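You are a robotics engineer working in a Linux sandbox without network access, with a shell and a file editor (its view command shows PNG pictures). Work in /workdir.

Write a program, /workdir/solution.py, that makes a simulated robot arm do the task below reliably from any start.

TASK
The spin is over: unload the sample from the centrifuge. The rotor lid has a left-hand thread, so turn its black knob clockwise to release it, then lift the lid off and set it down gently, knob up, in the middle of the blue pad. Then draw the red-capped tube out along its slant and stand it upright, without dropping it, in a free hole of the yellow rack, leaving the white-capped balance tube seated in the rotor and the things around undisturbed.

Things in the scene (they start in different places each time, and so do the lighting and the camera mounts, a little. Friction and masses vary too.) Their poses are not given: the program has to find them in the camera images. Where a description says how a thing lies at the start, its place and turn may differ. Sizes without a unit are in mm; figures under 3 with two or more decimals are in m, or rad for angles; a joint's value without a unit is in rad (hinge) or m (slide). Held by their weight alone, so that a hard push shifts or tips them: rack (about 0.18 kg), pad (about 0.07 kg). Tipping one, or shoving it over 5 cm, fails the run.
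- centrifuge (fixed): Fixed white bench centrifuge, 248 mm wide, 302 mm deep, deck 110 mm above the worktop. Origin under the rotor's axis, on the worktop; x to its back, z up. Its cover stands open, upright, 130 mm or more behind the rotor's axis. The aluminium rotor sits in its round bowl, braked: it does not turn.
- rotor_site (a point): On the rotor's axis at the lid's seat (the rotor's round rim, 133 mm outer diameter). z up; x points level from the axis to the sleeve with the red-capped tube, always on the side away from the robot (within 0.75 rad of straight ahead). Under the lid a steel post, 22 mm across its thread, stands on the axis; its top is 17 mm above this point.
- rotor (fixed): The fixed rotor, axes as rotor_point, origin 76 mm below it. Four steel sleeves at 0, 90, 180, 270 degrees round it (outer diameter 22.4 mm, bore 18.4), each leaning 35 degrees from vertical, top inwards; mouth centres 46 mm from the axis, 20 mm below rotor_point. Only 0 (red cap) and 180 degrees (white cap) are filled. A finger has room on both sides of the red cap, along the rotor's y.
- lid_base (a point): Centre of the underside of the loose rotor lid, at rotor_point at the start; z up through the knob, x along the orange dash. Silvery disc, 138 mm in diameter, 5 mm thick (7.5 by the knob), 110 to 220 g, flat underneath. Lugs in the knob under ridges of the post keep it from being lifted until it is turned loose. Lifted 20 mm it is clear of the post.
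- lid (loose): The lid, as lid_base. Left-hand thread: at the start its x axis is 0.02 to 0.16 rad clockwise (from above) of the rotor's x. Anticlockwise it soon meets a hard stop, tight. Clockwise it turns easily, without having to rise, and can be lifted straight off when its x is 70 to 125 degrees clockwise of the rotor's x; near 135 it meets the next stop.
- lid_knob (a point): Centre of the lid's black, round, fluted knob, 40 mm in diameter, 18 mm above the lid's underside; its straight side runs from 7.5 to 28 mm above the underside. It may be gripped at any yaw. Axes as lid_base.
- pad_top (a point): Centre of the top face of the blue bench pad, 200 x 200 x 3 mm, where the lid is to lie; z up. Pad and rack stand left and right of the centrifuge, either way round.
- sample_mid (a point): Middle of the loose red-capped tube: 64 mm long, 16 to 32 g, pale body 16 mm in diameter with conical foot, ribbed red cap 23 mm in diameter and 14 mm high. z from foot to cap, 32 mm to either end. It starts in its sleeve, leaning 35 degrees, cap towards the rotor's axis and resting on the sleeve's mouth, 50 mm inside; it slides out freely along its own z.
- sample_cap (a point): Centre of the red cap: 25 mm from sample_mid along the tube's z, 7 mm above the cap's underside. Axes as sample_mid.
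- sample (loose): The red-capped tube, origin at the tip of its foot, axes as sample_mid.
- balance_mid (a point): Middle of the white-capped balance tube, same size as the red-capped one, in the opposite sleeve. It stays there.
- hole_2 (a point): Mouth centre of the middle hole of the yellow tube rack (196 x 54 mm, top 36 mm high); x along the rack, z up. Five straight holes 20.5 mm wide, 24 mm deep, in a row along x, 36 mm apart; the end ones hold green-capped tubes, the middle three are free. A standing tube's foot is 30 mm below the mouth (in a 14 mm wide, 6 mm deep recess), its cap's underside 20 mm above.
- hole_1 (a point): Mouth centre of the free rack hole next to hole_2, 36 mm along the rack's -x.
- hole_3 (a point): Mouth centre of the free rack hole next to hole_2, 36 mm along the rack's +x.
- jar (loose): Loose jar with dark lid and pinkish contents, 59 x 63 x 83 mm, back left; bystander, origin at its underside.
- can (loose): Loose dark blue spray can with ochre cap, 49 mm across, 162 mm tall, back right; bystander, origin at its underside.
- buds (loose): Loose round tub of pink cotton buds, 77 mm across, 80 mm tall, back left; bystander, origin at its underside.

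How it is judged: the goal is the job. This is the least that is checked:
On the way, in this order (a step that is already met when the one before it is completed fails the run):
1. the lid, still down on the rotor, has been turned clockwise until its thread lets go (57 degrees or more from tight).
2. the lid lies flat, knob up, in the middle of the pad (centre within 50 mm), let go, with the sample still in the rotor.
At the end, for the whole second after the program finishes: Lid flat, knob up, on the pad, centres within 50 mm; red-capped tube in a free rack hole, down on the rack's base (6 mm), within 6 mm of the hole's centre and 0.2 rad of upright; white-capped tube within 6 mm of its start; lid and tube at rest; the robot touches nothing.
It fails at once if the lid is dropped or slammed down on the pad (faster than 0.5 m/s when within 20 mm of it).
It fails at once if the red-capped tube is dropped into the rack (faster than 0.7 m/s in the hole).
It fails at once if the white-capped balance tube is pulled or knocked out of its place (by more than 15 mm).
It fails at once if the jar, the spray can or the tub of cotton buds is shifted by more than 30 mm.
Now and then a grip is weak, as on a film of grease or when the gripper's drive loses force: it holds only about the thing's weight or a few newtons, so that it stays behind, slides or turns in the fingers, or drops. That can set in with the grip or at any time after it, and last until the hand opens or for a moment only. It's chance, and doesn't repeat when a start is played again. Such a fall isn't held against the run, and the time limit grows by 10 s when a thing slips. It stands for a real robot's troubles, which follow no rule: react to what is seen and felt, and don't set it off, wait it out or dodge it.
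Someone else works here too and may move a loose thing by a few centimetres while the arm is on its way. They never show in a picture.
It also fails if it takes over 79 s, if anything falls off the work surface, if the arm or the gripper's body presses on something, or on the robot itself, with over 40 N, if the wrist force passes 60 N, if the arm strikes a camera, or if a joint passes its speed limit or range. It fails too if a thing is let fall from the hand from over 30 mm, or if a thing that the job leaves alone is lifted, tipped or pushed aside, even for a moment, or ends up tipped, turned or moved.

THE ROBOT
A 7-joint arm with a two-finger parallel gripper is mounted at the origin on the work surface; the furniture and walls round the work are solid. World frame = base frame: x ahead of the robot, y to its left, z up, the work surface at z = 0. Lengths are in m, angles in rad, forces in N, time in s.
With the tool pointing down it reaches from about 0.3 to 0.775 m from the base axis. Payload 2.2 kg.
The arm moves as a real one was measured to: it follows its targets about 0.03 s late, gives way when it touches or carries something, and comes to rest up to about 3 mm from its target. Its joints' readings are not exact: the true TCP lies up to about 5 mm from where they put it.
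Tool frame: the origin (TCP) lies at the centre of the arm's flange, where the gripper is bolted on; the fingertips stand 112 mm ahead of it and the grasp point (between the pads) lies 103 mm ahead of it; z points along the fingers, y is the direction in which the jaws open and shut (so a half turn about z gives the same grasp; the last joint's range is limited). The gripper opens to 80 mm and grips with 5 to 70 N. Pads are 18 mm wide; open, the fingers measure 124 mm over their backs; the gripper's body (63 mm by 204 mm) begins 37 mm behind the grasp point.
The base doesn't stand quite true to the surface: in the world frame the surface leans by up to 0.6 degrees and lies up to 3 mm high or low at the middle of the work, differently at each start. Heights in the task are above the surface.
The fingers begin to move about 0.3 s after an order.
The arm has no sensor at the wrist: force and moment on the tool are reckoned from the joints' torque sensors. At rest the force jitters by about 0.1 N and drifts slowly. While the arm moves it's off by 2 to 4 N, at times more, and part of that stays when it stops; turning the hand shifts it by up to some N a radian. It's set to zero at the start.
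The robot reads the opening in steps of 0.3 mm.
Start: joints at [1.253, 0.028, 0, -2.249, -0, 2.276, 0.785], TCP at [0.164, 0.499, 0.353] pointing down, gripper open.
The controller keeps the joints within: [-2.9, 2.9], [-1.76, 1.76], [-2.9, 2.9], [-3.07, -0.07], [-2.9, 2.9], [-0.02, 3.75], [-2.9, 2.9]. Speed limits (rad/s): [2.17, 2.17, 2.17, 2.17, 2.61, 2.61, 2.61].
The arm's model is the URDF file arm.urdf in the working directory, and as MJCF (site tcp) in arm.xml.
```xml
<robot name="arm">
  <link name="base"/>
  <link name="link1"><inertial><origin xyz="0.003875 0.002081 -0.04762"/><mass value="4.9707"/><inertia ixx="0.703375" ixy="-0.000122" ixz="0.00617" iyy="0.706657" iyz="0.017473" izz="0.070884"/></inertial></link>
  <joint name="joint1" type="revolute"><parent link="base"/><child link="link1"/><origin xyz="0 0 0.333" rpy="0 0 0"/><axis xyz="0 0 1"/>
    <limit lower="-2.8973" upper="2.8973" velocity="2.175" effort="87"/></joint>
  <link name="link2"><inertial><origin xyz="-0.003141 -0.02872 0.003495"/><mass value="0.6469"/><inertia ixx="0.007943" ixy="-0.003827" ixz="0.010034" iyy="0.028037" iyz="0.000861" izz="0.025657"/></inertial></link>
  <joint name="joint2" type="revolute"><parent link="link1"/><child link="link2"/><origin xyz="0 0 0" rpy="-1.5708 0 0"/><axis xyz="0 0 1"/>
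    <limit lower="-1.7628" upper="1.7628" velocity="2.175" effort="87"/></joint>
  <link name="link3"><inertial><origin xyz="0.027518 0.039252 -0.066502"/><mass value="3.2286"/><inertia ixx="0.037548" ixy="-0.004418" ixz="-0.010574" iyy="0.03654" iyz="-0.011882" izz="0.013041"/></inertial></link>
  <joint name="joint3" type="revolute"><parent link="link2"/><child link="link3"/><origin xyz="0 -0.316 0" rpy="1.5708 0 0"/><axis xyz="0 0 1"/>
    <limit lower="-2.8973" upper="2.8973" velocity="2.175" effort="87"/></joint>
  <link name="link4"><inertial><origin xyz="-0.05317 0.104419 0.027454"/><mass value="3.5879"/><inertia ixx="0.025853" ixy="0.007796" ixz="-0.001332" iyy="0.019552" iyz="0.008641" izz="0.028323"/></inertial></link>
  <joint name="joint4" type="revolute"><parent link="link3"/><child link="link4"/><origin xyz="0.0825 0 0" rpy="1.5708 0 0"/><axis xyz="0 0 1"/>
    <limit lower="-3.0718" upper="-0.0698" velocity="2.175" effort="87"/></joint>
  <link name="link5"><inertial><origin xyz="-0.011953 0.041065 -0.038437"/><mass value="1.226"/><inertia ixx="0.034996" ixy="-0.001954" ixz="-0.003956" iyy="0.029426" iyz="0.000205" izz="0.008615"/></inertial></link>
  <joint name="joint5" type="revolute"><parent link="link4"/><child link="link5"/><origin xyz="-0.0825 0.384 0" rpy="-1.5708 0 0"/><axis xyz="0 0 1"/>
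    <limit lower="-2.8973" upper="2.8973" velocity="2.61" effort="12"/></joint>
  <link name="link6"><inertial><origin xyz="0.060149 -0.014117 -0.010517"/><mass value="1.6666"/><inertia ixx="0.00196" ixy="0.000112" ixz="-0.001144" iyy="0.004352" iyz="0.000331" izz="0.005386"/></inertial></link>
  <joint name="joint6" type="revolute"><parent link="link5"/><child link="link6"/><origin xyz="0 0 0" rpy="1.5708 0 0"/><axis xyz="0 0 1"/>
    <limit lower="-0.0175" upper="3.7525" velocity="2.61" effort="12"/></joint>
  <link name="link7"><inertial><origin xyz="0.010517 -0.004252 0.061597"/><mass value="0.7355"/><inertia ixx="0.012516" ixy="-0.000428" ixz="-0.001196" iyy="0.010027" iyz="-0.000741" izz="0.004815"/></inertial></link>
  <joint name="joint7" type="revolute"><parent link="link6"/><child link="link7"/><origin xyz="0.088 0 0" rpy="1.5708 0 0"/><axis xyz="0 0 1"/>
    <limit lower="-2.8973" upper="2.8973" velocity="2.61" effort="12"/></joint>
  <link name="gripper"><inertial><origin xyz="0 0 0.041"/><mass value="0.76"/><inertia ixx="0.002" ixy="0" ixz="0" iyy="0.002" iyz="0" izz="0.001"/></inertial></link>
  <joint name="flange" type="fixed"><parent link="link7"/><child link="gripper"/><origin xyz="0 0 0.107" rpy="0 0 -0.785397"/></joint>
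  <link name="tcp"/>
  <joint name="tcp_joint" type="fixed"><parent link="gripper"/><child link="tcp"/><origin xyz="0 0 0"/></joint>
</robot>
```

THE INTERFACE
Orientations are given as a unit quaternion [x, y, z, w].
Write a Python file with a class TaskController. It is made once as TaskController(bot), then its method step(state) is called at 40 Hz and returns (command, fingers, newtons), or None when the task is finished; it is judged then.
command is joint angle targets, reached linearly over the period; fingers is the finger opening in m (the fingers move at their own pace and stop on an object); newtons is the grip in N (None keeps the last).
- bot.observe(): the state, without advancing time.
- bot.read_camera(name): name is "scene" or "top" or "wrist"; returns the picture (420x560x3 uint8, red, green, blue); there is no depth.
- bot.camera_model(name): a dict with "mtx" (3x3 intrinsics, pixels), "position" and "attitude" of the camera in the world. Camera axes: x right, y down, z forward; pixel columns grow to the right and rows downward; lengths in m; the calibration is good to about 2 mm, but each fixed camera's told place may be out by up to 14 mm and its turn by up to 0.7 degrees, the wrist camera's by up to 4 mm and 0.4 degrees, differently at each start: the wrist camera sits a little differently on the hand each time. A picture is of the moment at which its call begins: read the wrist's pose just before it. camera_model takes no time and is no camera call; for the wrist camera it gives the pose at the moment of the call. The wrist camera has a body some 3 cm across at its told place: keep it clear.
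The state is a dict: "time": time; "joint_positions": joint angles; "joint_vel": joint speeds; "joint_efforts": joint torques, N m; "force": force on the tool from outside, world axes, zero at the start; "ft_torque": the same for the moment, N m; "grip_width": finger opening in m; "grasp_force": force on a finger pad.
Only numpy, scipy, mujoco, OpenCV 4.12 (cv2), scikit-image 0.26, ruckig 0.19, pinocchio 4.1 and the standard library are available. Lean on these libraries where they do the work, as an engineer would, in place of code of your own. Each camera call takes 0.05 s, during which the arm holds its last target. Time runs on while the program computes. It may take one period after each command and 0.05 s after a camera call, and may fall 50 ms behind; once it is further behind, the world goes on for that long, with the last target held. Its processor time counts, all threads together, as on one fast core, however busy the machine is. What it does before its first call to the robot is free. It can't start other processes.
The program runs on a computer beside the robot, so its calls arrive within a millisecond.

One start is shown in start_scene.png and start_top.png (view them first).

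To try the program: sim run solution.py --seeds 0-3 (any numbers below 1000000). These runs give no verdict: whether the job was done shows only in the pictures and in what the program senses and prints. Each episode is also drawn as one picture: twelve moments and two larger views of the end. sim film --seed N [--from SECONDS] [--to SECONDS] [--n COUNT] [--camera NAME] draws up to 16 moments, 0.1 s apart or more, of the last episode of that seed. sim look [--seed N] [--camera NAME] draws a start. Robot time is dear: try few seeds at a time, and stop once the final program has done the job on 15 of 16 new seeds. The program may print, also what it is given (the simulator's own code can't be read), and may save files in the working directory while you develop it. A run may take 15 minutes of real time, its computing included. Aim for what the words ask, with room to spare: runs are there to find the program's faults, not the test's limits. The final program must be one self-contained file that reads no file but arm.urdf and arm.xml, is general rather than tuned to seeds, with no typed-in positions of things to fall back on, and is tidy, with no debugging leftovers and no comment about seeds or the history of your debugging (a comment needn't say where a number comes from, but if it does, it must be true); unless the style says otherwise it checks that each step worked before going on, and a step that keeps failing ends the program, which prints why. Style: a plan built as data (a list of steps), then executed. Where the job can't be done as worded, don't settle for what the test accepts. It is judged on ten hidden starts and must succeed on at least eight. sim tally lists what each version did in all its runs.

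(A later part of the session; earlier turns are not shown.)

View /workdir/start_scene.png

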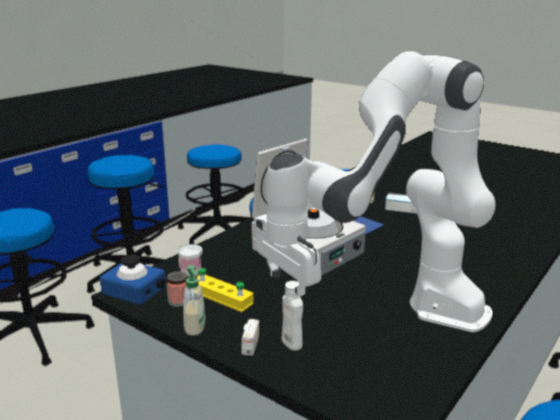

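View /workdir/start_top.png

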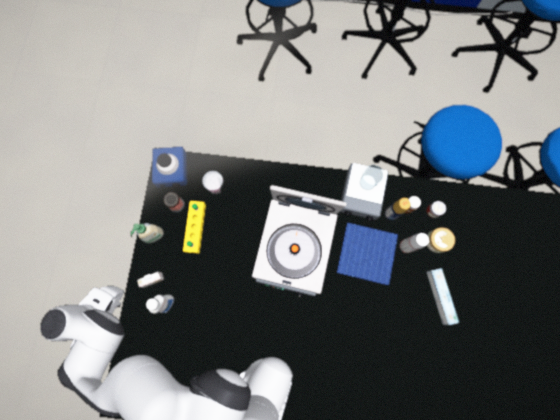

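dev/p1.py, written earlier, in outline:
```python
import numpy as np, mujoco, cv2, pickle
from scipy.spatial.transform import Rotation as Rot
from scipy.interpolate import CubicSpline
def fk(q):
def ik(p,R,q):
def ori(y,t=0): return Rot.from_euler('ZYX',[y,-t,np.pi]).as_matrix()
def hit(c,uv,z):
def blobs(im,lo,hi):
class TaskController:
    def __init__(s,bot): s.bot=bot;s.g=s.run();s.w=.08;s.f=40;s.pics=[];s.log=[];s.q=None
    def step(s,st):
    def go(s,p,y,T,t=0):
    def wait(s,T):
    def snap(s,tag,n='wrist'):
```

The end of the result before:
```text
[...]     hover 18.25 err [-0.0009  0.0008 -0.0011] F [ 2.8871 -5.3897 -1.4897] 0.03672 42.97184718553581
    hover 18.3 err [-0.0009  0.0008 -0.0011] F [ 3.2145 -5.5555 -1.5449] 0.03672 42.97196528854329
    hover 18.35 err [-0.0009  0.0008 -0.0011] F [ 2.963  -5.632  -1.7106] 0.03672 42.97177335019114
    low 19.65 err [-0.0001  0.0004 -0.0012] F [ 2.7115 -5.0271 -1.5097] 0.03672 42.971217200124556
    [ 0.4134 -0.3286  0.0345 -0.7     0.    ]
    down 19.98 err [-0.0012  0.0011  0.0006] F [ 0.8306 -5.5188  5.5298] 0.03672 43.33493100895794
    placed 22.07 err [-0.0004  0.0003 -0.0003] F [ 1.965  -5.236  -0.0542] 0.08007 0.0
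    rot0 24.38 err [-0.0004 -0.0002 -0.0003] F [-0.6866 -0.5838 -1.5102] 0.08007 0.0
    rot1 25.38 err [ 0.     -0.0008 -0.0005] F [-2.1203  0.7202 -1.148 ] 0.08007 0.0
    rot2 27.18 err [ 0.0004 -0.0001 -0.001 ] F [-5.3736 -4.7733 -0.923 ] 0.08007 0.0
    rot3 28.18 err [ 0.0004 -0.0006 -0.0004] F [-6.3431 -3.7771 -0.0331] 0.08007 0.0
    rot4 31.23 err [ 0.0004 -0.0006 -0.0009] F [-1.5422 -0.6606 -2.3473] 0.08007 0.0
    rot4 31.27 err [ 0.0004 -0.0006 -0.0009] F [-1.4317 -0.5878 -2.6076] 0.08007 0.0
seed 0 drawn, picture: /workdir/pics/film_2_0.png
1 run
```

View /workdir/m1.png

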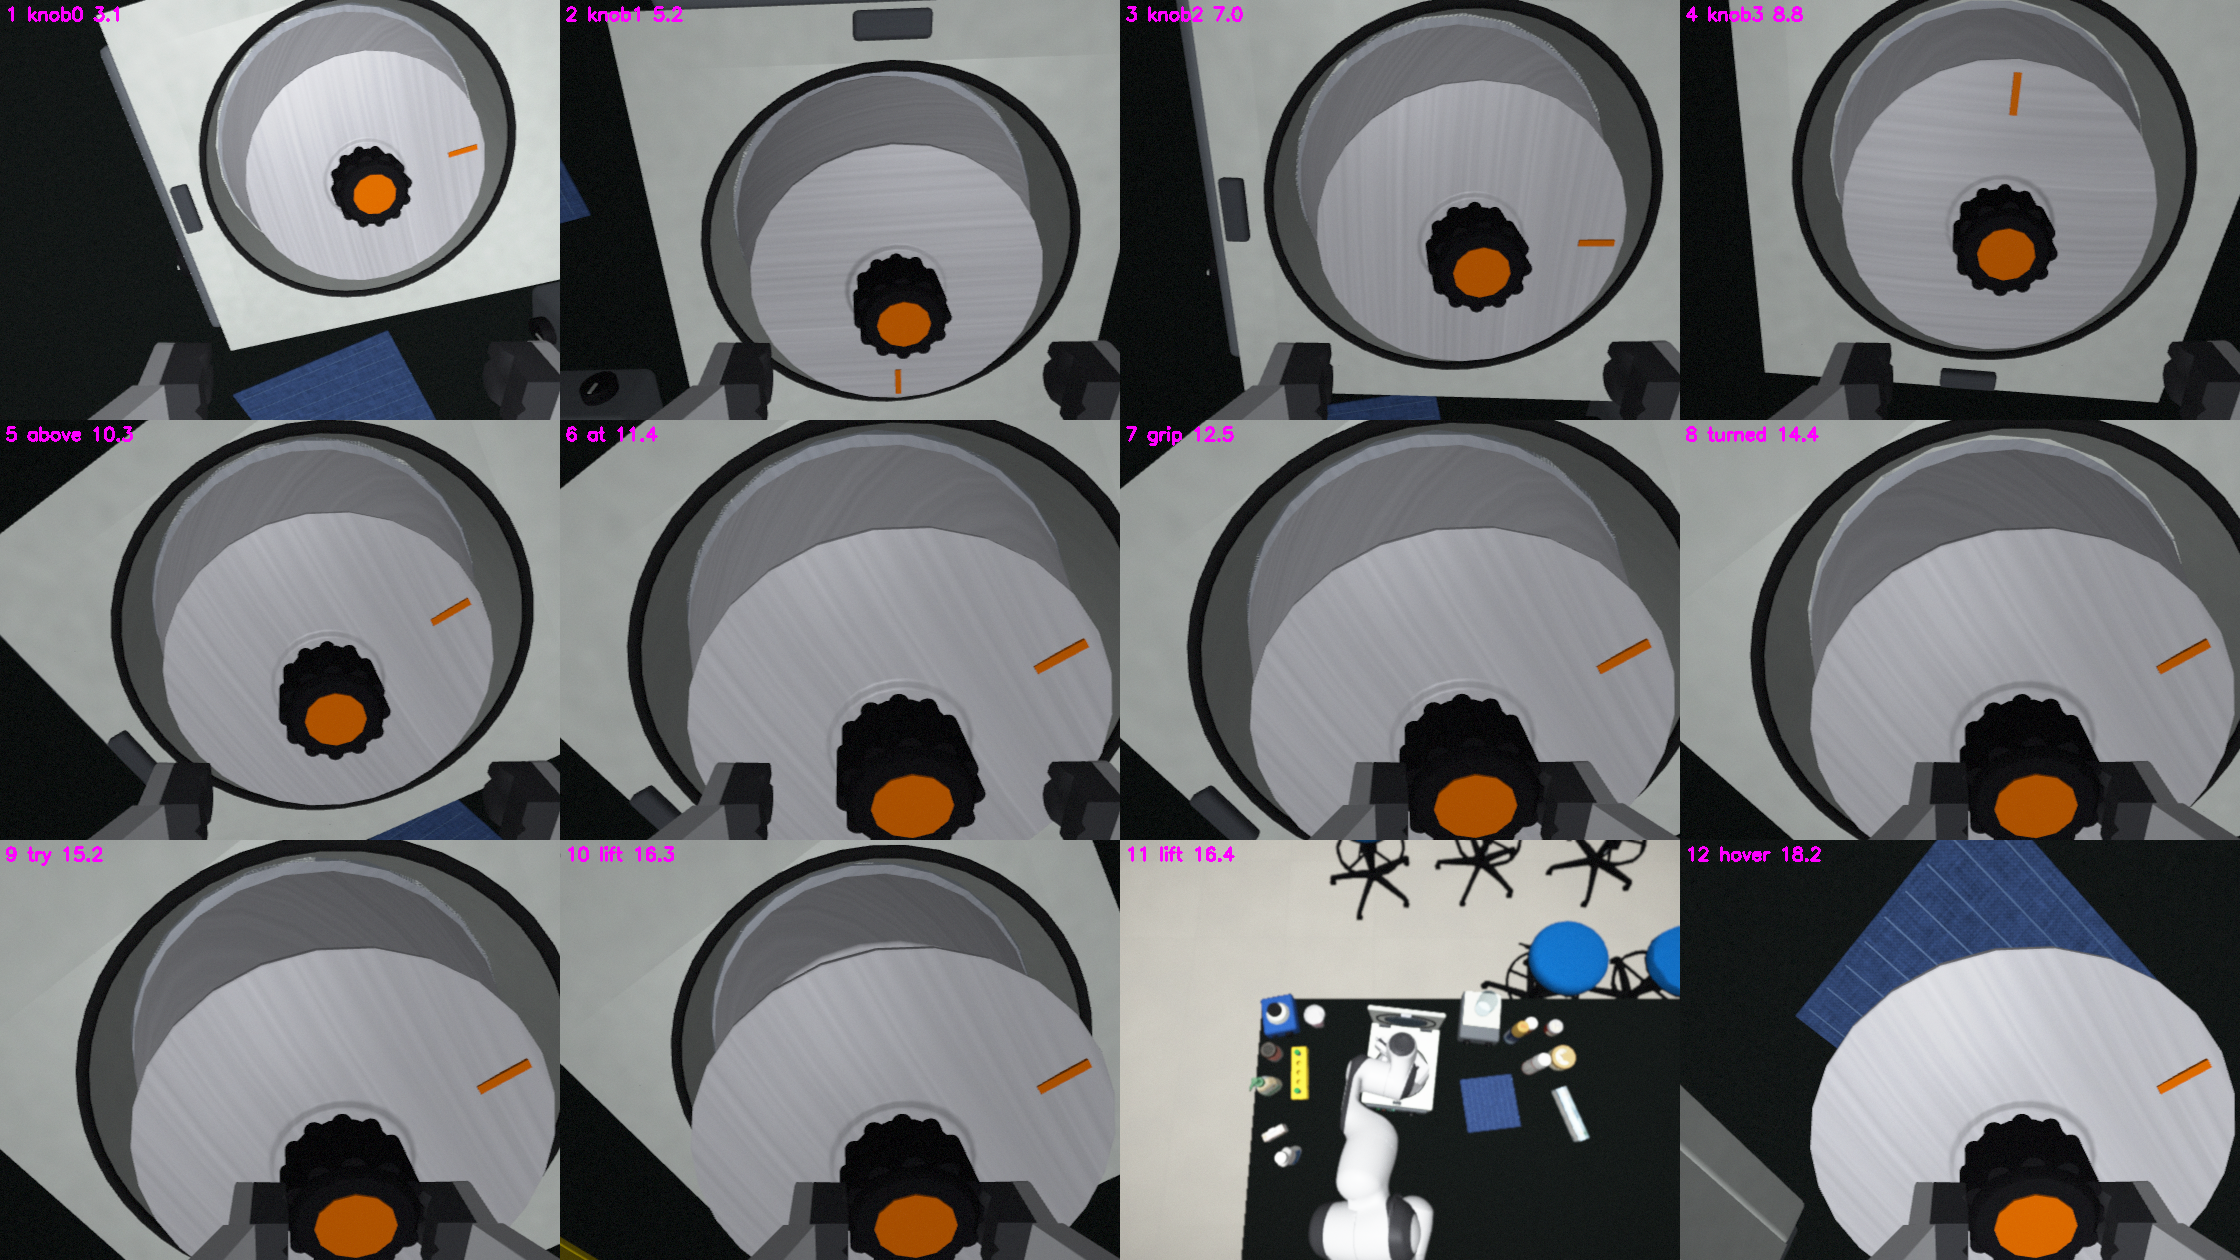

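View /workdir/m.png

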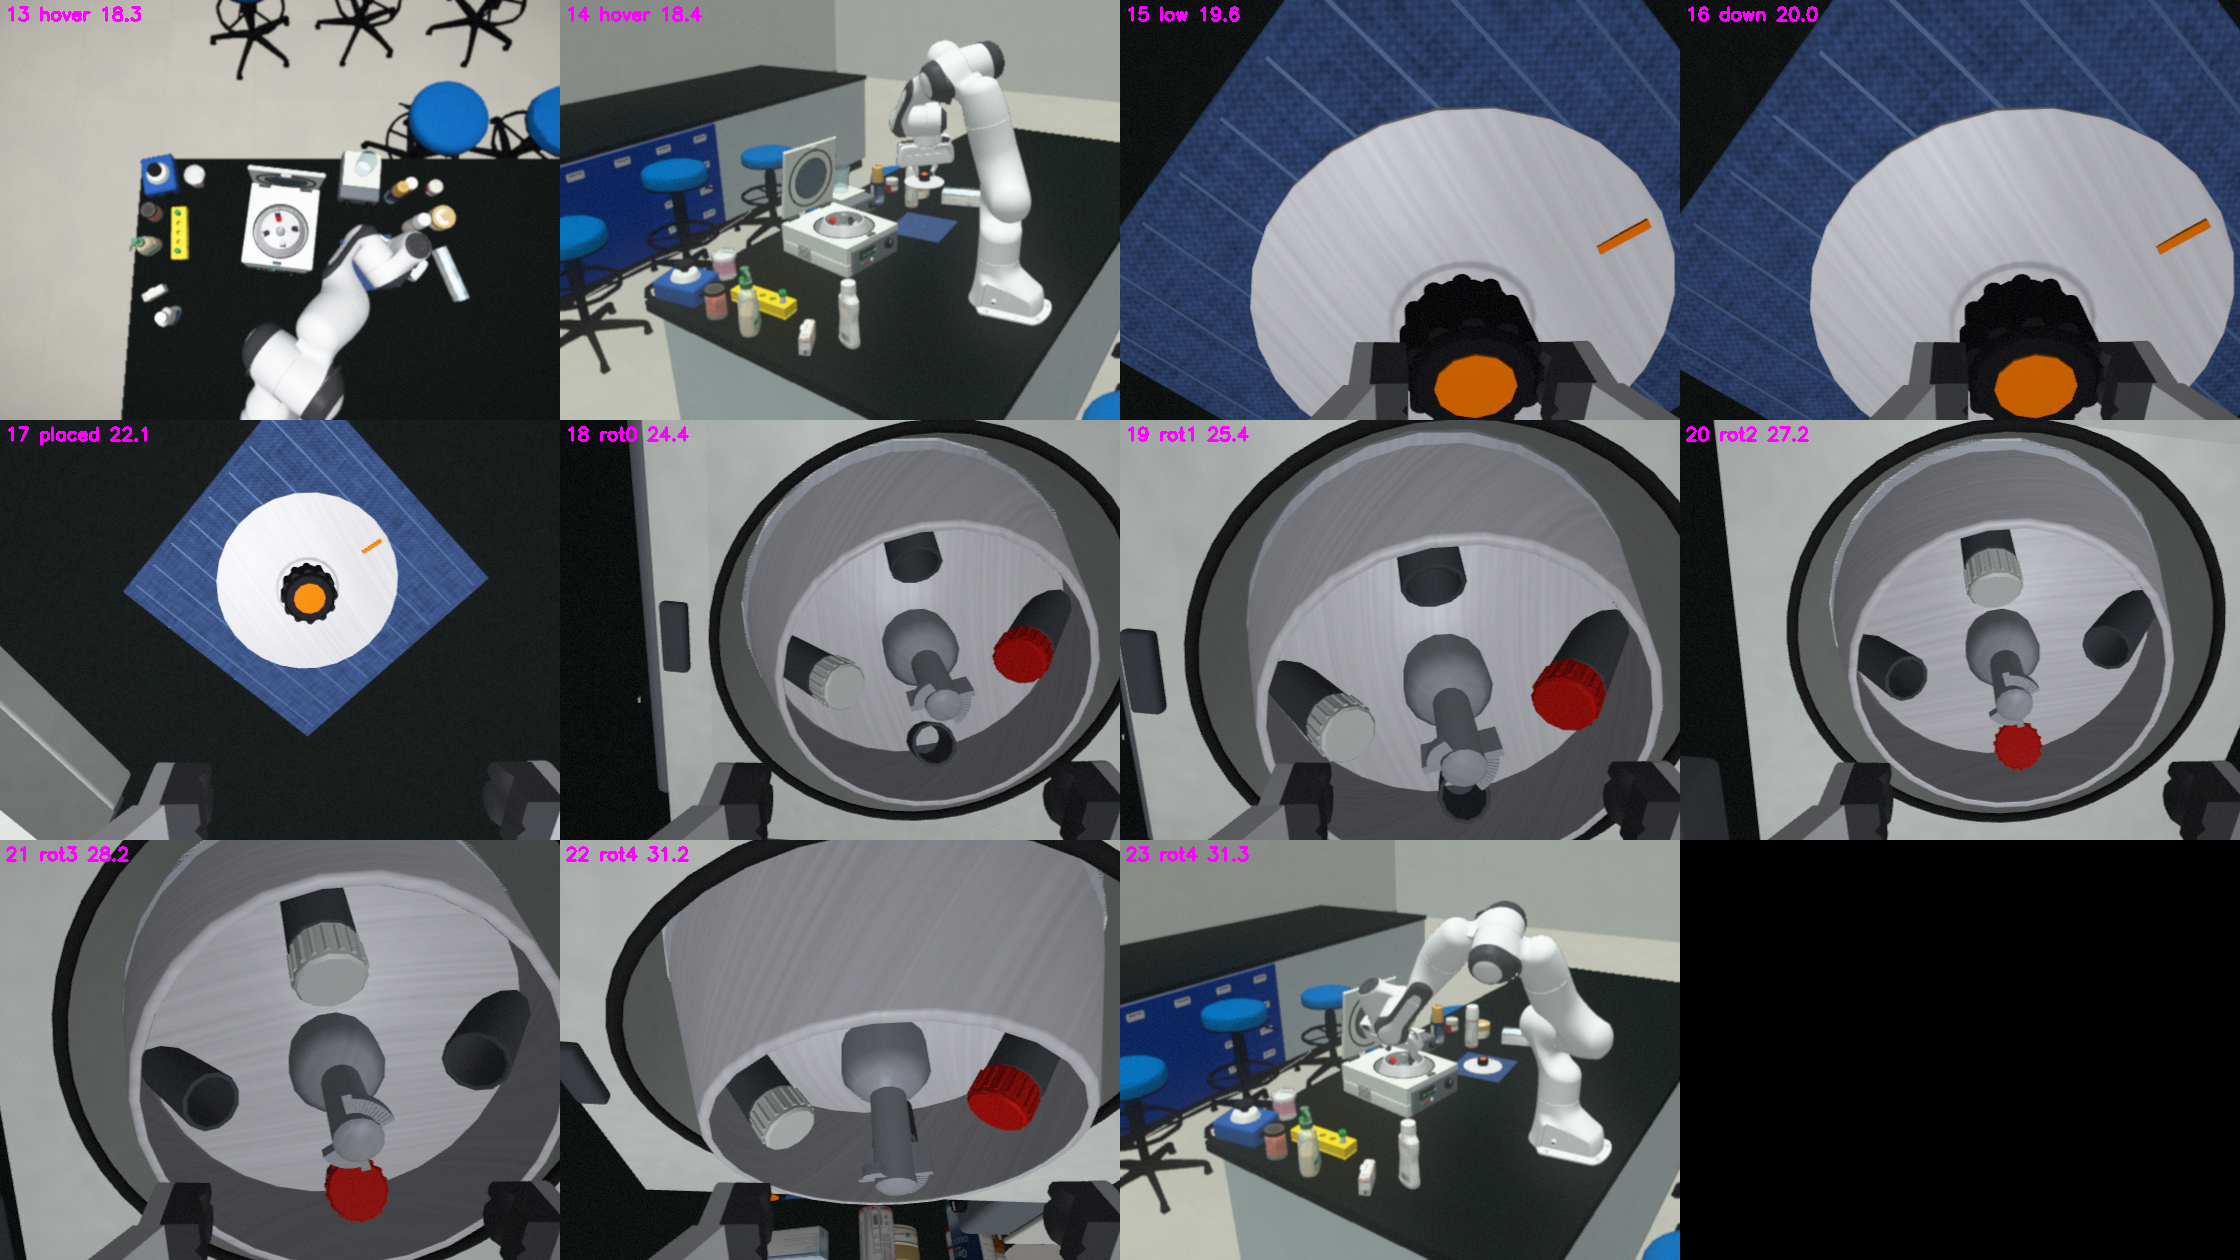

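```bash
cd /workdir; cat > dev/a1.py <<'E'
import sys;sys.path.insert(0,'dev')
from p1 import *
from scipy.optimize import least_squares
pics,log=pickle.load(open('dev/p1.pkl','rb'))
for i in (1,2,4,12,20):
    t,n,im,c,st=pics[i];p,R=fk(st['joint_positions']);print(t,R.T@(c['position']-p),Rot.from_matrix(R.T@Rot.from_quat(c['attitude']).as_matrix()).as_rotvec(),st['joint_positions'])
def cont(mask,k=0):
    cs=sorted(cv2.findContours(cv2.resize(mask,None,fx=4,fy=4,interpolation=cv2.INTER_LINEAR)//128,cv2.RETR_EXTERNAL,cv2.CHAIN_APPROX_NONE)[0],key=lambda c:-cv2.contourArea(c));return (cs[k][::6,0]+.5)/4-.5
def H(i,uv,z,x):
    t,n,im,c,st=pics[i];p,R=fk(st['joint_positions']);C=c['position']+R@x[:3];Rc=Rot.from_quat(c['attitude']).as_matrix()@Rot.from_rotvec(x[3:6]).as_matrix()
    n=np.c_[uv,np.ones(len(uv))]@np.linalg.inv(c['mtx']).T;n[:,:2]*=1+x[6]*(n[:,:2]**2).sum(1)[:,None]
    r=n@Rc.T;return (C+r*((z-C[2])/r[:,2])[:,None])[:,:2]
om=lambda i:cv2.inRange(cv2.cvtColor(pics[i][2],cv2.COLOR_RGB2HSV),(5,130,90),(22,255,255))
V=[1,2,3,4,5,6];D={i:cont(om(i)) for i in V+[7,8,10,17]};S={i:cont(om(i),1) for i in V}
def res(x):
    r=[]
    for i in V:
        r+=[(np.linalg.norm(H(i,D[i],x[9],x)-x[7:9],axis=1)-x[10])*1e3,(H(i,S[i],x[13],x).mean(0)-x[11:13])*3e3]
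    return np.concatenate(r+[x[:3]/.003*.3,x[3:6]/.004*.3,[x[6]*10]])
s=least_squares(res,np.r_[np.zeros(7),.519,.012,.176,.012,.57,.01,.15]);x=s.x;print(x,np.std(s.fun),np.linalg.norm(x[11:13]-x[7:9]),np.arctan2(*(x[11:13]-x[7:9])[::-1]))
for i in V+[7,8]: print(i,(H(i,D[i],x[9],x).mean(0)-x[7:9])*1e3, (fk(pics[i][4]['joint_positions'])[0]-x[7:10])*1e3)
# pad and lid
hsv=cv2.cvtColor(pics[17][2],cv2.COLOR_RGB2HSV)
for z in(0,.005,.01,.015,.02,.035,.04,.045):
    P=H(17,cont(cv2.inRange(hsv,(100,70,55),(125,255,255))),z,x);L=H(17,cont(cv2.inRange(hsv,(0,0,170),(180,60,255))),z,x)
    print(z,cv2.minAreaRect((P*1e3).astype('f4'))[:2],cv2.fitEllipse((L*1e3).astype('f4'))[:2],cv2.fitEllipse((H(17,D[17],z,x)*1e3).astype('f4'))[:2])
np.save('dev/x.npy',x)
cv2.imwrite('m.png',np.vstack([cv2.resize(cv2.convertScaleAbs(pics[i][2][300:,80:,::-1],alpha=1.6),None,fx=4,fy=4,interpolation=cv2.INTER_CUBIC) for i in (5,7,21)]))
cv2.imwrite('m1.png',np.hstack([cv2.resize(pics[i][2][150:400,240:500,::-1],None,fx=4,fy=4,interpolation=cv2.INTER_CUBIC) for i in (19,22)]))
for st,q in log:
    if 19.6<st['time']<20.9 or 11.4<st['time']<12.5:print(round(st['time'],3),fk(st['joint_positions'])[0][2].round(4),fk(q)[0][2].round(4),st['force'],st['grip_width'],round(st['grasp_force'],1))
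E
python3 dev/a1.py
```

View /workdir/m.png

View /workdir/m1.png

```text
knob0 [ 0.0796 -0.0157 -0.0831] [-0.2975 -0.2974  1.5506] [ 0.7971 -0.1709 -0.7614 -2.3433 -0.1505  2.2133 -0.2792]
knob1 [ 0.0796 -0.0157 -0.0831] [-0.2975 -0.2974  1.5505] [ 0.9341 -0.0011 -0.9137 -2.3736 -0.0024  2.3743 -2.1907]
knob3 [ 0.0796 -0.0157 -0.0831] [-0.2975 -0.2974  1.5506] [ 1.0305  0.0493 -1.0121 -2.3424  0.0635  2.3692  0.7588]
hover [ 0.0796 -0.0157 -0.0831] [-0.2975 -0.2974  1.5506] [ 0.5249  0.2974 -1.2111 -2.2647  0.3885  2.3324  0.5383]
rot2 [ 0.0796 -0.0157 -0.0831] [-0.2975 -0.2974  1.5506] [ 0.7913  0.1357 -0.7677 -2.3114  0.1408  2.4086 -2.4282]
[ 0.0032 -0.0032  0.0029  0.0019 -0.0003  0.0036  0.0053  0.5182  0.013   0.1674  0.0108  0.5743  0.0088  0.1415] 0.1736869536019434 0.05630281326007398 -0.07475083420552296
1 [0.0493 0.1677] [-31.9439  -3.1526 112.1931]
2 [-0.1274  0.0068] [-21.4563  -2.9419  53.0971]
3 [-0.0067  0.1559] [-11.8097  -3.2037  52.2252]
4 [ 0.1677 -0.1198] [-12.0972  -2.7952  52.1352]
5 [0.1196 0.1391] [-0.3946 -0.698  39.0854]
6 [0.1147 0.1471] [ 0.2124 -0.7952 -0.2015]
7 [ 0.796  -0.3529] [ 0.2649 -0.7748 -0.1793]
8 [ 0.4586 -0.7404] [ 0.2354 -0.1773 -0.058 ]
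0 ((415.42889404296875, -327.56378173828125), (202.9982452392578, 203.43014526367188)) ((412.5096130371094, -327.4744567871094), (140.65985107421875, 141.09506225585938)) ((404.11737060546875, -323.50592041015625), (25.175743103027344, 25.3062744140625))
0.005 ((416.6470642089844, -328.2267761230469), (199.6129608154297, 200.03770446777344)) ((413.77642822265625, -328.1388854980469), (138.31414794921875, 138.74209594726562)) ((405.524169921875, -324.2365417480469), (24.755908966064453, 24.884258270263672))
0.01 ((417.8652038574219, -328.88970947265625), (196.22772216796875, 196.6452178955078)) ((415.04327392578125, -328.8033447265625), (135.96844482421875, 136.38914489746094)) ((406.93096923828125, -324.9671936035156), (24.3360652923584, 24.462244033813477))
0.015 ((419.0834045410156, -329.552734375), (192.8424530029297, 193.25271606445312)) ((416.31011962890625, -329.4678039550781), (133.62274169921875, 134.0361785888672)) ((408.3377685546875, -325.69781494140625), (23.91622543334961, 24.04022216796875))
0.02 ((420.30157470703125, -330.2156982421875), (189.45712280273438, 189.86024475097656)) ((417.57696533203125, -330.13226318359375), (131.2770538330078, 131.6832275390625)) ((409.7445373535156, -326.428466796875), (23.496389389038086, 23.618202209472656))
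0.035 ((423.9560546875, -332.20452880859375), (179.30128479003906, 179.68276977539062)) ((421.3774719238281, -332.1256103515625), (124.23994445800781, 124.62435150146484)) ((413.96490478515625, -328.620361328125), (22.23686981201172, 22.35214614868164))
0.04 ((425.1741638183594, -332.8675231933594), (175.916015625, 176.29029846191406)) ((422.6443176269531, -332.7900695800781), (121.89424896240234, 122.27139282226562)) ((415.3717041015625, -329.3509826660156), (21.8170223236084, 21.930131912231445))
0.045 ((426.392333984375, -333.5304870605469), (172.53073120117188, 172.89784240722656)) ((423.9111633300781, -333.45452880859375), (119.54854583740234, 119.9184341430664)) ((416.77850341796875, -330.0816345214844), (21.397178649902344, 21.508115768432617))
11.425 0.1672 0.1676 [-0.4933 -0.6636 -1.2737] 0.08007 0.0
11.45 0.1672 0.1676 [-0.6194 -0.5698 -1.3017] 0.08007 0.0
11.525 0.1672 0.1676 [-0.5657 -0.6436 -1.3163] 0.08007 0.0
11.55 0.1672 0.1676 [-0.344  -0.4774 -1.2786] 0.08007 0.0
11.575 0.1672 0.1676 [-0.5197 -0.615  -1.3116] 0.08007 0.0
11.6 0.1672 0.1676 [-0.5577 -0.5834 -1.2946] 0.08007 0.0
11.625 0.1672 0.1676 [-0.5634 -0.5675 -1.1944] 0.08007 0.0
11.65 0.1672 0.1676 [-0.518  -0.4752 -1.2302] 0.08007 0.0
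11.675 0.1672 0.1676 [-0.5514 -0.7674 -1.3186] 0.08007 0.0
11.7 0.1672 0.1676 [-0.4698 -0.6073 -1.4284] 0.08007 0.0
11.725 0.1672 0.1676 [-0.4325 -0.5649 -1.2705] 0.08007 0.0
11.75 0.1672 0.1676 [-0.3918 -0.7076 -1.2778] 0.08007 0.0
11.775 0.1672 0.1676 [-0.2943 -0.545  -1.2725] 0.08007 0.0
11.8 0.1672 0.1676 [-0.2444 -0.5329 -1.2443] 0.08007 0.0
11.825 0.1672 0.1676 [-0.2393 -0.5749 -1.2421] 0.079305 0.0
11.85 0.1672 0.1676 [-0.4058 -0.6255 -1.326 ] 0.07777500000000001 0.0
11.875 0.1672 0.1676 [-0.3541 -0.6541 -1.4096] 0.07599 0.0
11.9 0.1672 0.1676 [-0.253  -0.6298 -1.3919] 0.07369500000000001 0.0
11.925 0.1672 0.1676 [-0.4163 -0.6124 -1.2965] 0.07165500000000001 0.0
11.95 0.1672 0.1676 [-0.2334 -0.6204 -1.4585] 0.069105 0.0
11.975 0.1672 0.1676 [-0.2311 -0.7391 -1.4073] 0.06681000000000001 0.0
12.0 0.1672 0.1676 [-0.2554 -0.5912 -1.3365] 0.06426000000000001 0.0
12.025 0.1672 0.1676 [-0.3378 -0.7225 -1.4441] 0.06171 0.0
12.05 0.1672 0.1676 [-0.385  -0.6314 -1.3979] 0.059415 0.0
12.075 0.1672 0.1676 [-0.2815 -0.5438 -1.3612] 0.056865000000000006 0.0
12.1 0.1672 0.1676 [-0.2851 -0.7222 -1.4425] 0.054315 0.0
12.125 0.1672 0.1676 [-0.2062 -0.6787 -1.3159] 0.051765000000000005 0.0
12.15 0.1672 0.1676 [-0.1996 -0.6292 -1.3654] 0.04947 0.0
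12.175 0.1672 0.1676 [-0.2508 -0.7258 -1.4024] 0.04692 0.0
12.2 0.1672 0.1676 [-0.1733 -0.5807 -1.3403] 0.04437000000000001 0.0
12.225 0.1672 0.1676 [-0.3795 -0.4485 -1.3825] 0.04182 0.0
12.25 0.1672 0.1676 [-0.7577 -0.037  -1.1448] 0.03927 0.5
12.275 0.1672 0.1676 [-0.0952 -0.5636 -0.4455] 0.036975 28.2
12.3 0.1672 0.1676 [-0.8426 -0.0734 -1.1969] 0.03672 42.9
12.325 0.1672 0.1676 [-0.9016 -0.0775 -0.8635] 0.03672 43.0
12.35 0.1672 0.1676 [-0.7562 -0.0615 -0.7349] 0.03672 43.0
12.375 0.1672 0.1676 [-0.8402 -0.0566 -0.7679] 0.03672 43.0
12.4 0.1672 0.1676 [-0.9238 -0.1027 -0.6237] 0.03672 43.0
12.425 0.1672 0.1676 [-0.7549 -0.0715 -0.9004] 0.03672 43.0
12.45 0.1672 0.1676 [-0.8343 -0.1576 -0.7406] 0.03672 43.0
12.475 0.1672 0.1676 [-0.8395 -0.1055 -0.5779] 0.03672 43.0
19.625 0.0388 0.04 [ 2.9274 -5.1038 -1.555 ] 0.03672 43.0
19.65 0.0388 0.04 [ 2.7115 -5.0271 -1.5097] 0.03672 43.0
19.725 0.0388 0.0395 [ 2.7725 -5.1046 -1.3183] 0.03672 43.0
19.75 0.0388 0.039 [ 2.7623 -5.088  -1.3788] 0.03672 43.0
19.775 0.0387 0.0385 [ 2.6875 -5.2435 -1.1372] 0.03672 43.0
19.8 0.0386 0.038 [ 2.9092 -5.1784 -0.9968] 0.03672 43.0
19.825 0.0384 0.0375 [ 2.5881 -5.743  -1.4417] 0.03672 43.0
19.85 0.0381 0.037 [ 2.4119 -5.6081 -1.3719] 0.03672 43.0
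19.875 0.0376 0.0365 [ 1.8726 -5.0825 -1.7815] 0.03672 43.0
19.9 0.037 0.036 [ 2.699  -5.3049 -1.1025] 0.03672 43.0
19.925 0.0364 0.0355 [ 2.4491 -5.6276 -0.9724] 0.03672 43.0
19.95 0.0358 0.035 [ 1.5661 -5.6318 -1.2559] 0.03672 43.0
19.975 0.0351 0.0345 [ 0.8306 -5.5188  5.5298] 0.03672 43.3
20.05 0.0352 0.0345 [ 1.9751 -4.8678  0.0671] 0.03672 43.1
20.075 0.0352 0.0345 [ 2.0613 -4.6124  0.6773] 0.03672 43.1
20.1 0.0352 0.0345 [ 1.9401 -4.6428  1.0004] 0.03672 43.2
20.125 0.0351 0.0345 [ 1.9976 -4.4039  0.9657] 0.03672 43.2
20.15 0.0351 0.0345 [ 2.0644 -4.6851  1.0267] 0.03672 43.2
20.175 0.0351 0.0345 [ 2.1982 -4.5411  1.0349] 0.03672 43.2
20.2 0.0351 0.0345 [ 2.0652 -4.6638  1.0304] 0.03672 43.2
20.225 0.0351 0.0345 [ 1.9263 -4.5397  0.9539] 0.03672 43.2
20.25 0.0351 0.0345 [ 1.9626 -4.5914  0.9758] 0.03672 43.2
20.275 0.0351 0.0345 [ 1.9523 -4.6973  0.9152] 0.03672 43.2
20.3 0.0351 0.0345 [ 1.9159 -4.6552  1.0928] 0.03672 43.2
20.325 0.0351 0.0345 [ 2.0566 -4.6065  0.9938] 0.03672 43.2
20.35 0.0351 0.0345 [ 2.2316 -5.1905 -0.497 ] 0.037485000000000004 2.6
20.375 0.0351 0.0345 [ 2.1899 -5.1171  0.1043] 0.03876 0.0
20.4 0.0351 0.0345 [ 2.1866 -5.0138  0.2734] 0.0408 0.0
20.425 0.035 0.0345 [ 2.5926 -5.1406 -0.2441] 0.04284 0.0
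20.45 0.035 0.0345 [ 2.6675 -5.0397 -0.1397] 0.045135 0.0
20.475 0.035 0.0345 [ 3.0466 -4.9855 -0.2158] 0.04743 0.0
20.5 0.0349 0.0345 [ 3.0636 -5.0865 -0.2885] 0.049980000000000004 0.0
20.525 0.0349 0.0345 [ 3.078  -5.1162 -0.1562] 0.052275 0.0
20.55 0.0349 0.0345 [ 2.9803 -5.1595 -0.2265] 0.054825000000000006 0.0
20.575 0.0349 0.0345 [ 3.0672 -5.1531 -0.1633] 0.057375 0.0
20.6 0.0349 0.0345 [ 3.0907 -5.085  -0.1668] 0.059925000000000006 0.0
20.625 0.0349 0.0345 [ 3.0349 -4.9834 -0.2318] 0.062220000000000004 0.0
20.65 0.0349 0.0345 [ 3.0665 -5.0301 -0.1722] 0.06477000000000001 0.0
20.675 0.0349 0.0345 [ 3.0962 -5.0805 -0.3075] 0.06732 0.0
20.7 0.0349 0.0345 [ 3.0761 -5.005  -0.2871] 0.06987 0.0
20.725 0.0349 0.0345 [ 2.9968 -4.9268 -0.2258] 0.072165 0.0
20.75 0.0349 0.0345 [ 3.1309 -5.0252 -0.0793] 0.074715 0.0
20.775 0.0349 0.0345 [ 3.0152 -4.9989 -0.2308] 0.07701000000000001 0.0
20.8 0.0349 0.0345 [ 3.0865 -5.0656 -0.2463] 0.07828500000000001 0.0
20.825 0.0349 0.0345 [ 2.9977 -5.1202 -0.1146] 0.07905000000000001 0.0
20.85 0.0349 0.0345 [ 2.9544 -5.1067 -0.0904] 0.079305 0.0
20.875 0.0349 0.0347 [ 2.9716 -5.0832 -0.18  ] 0.07956 0.0
```

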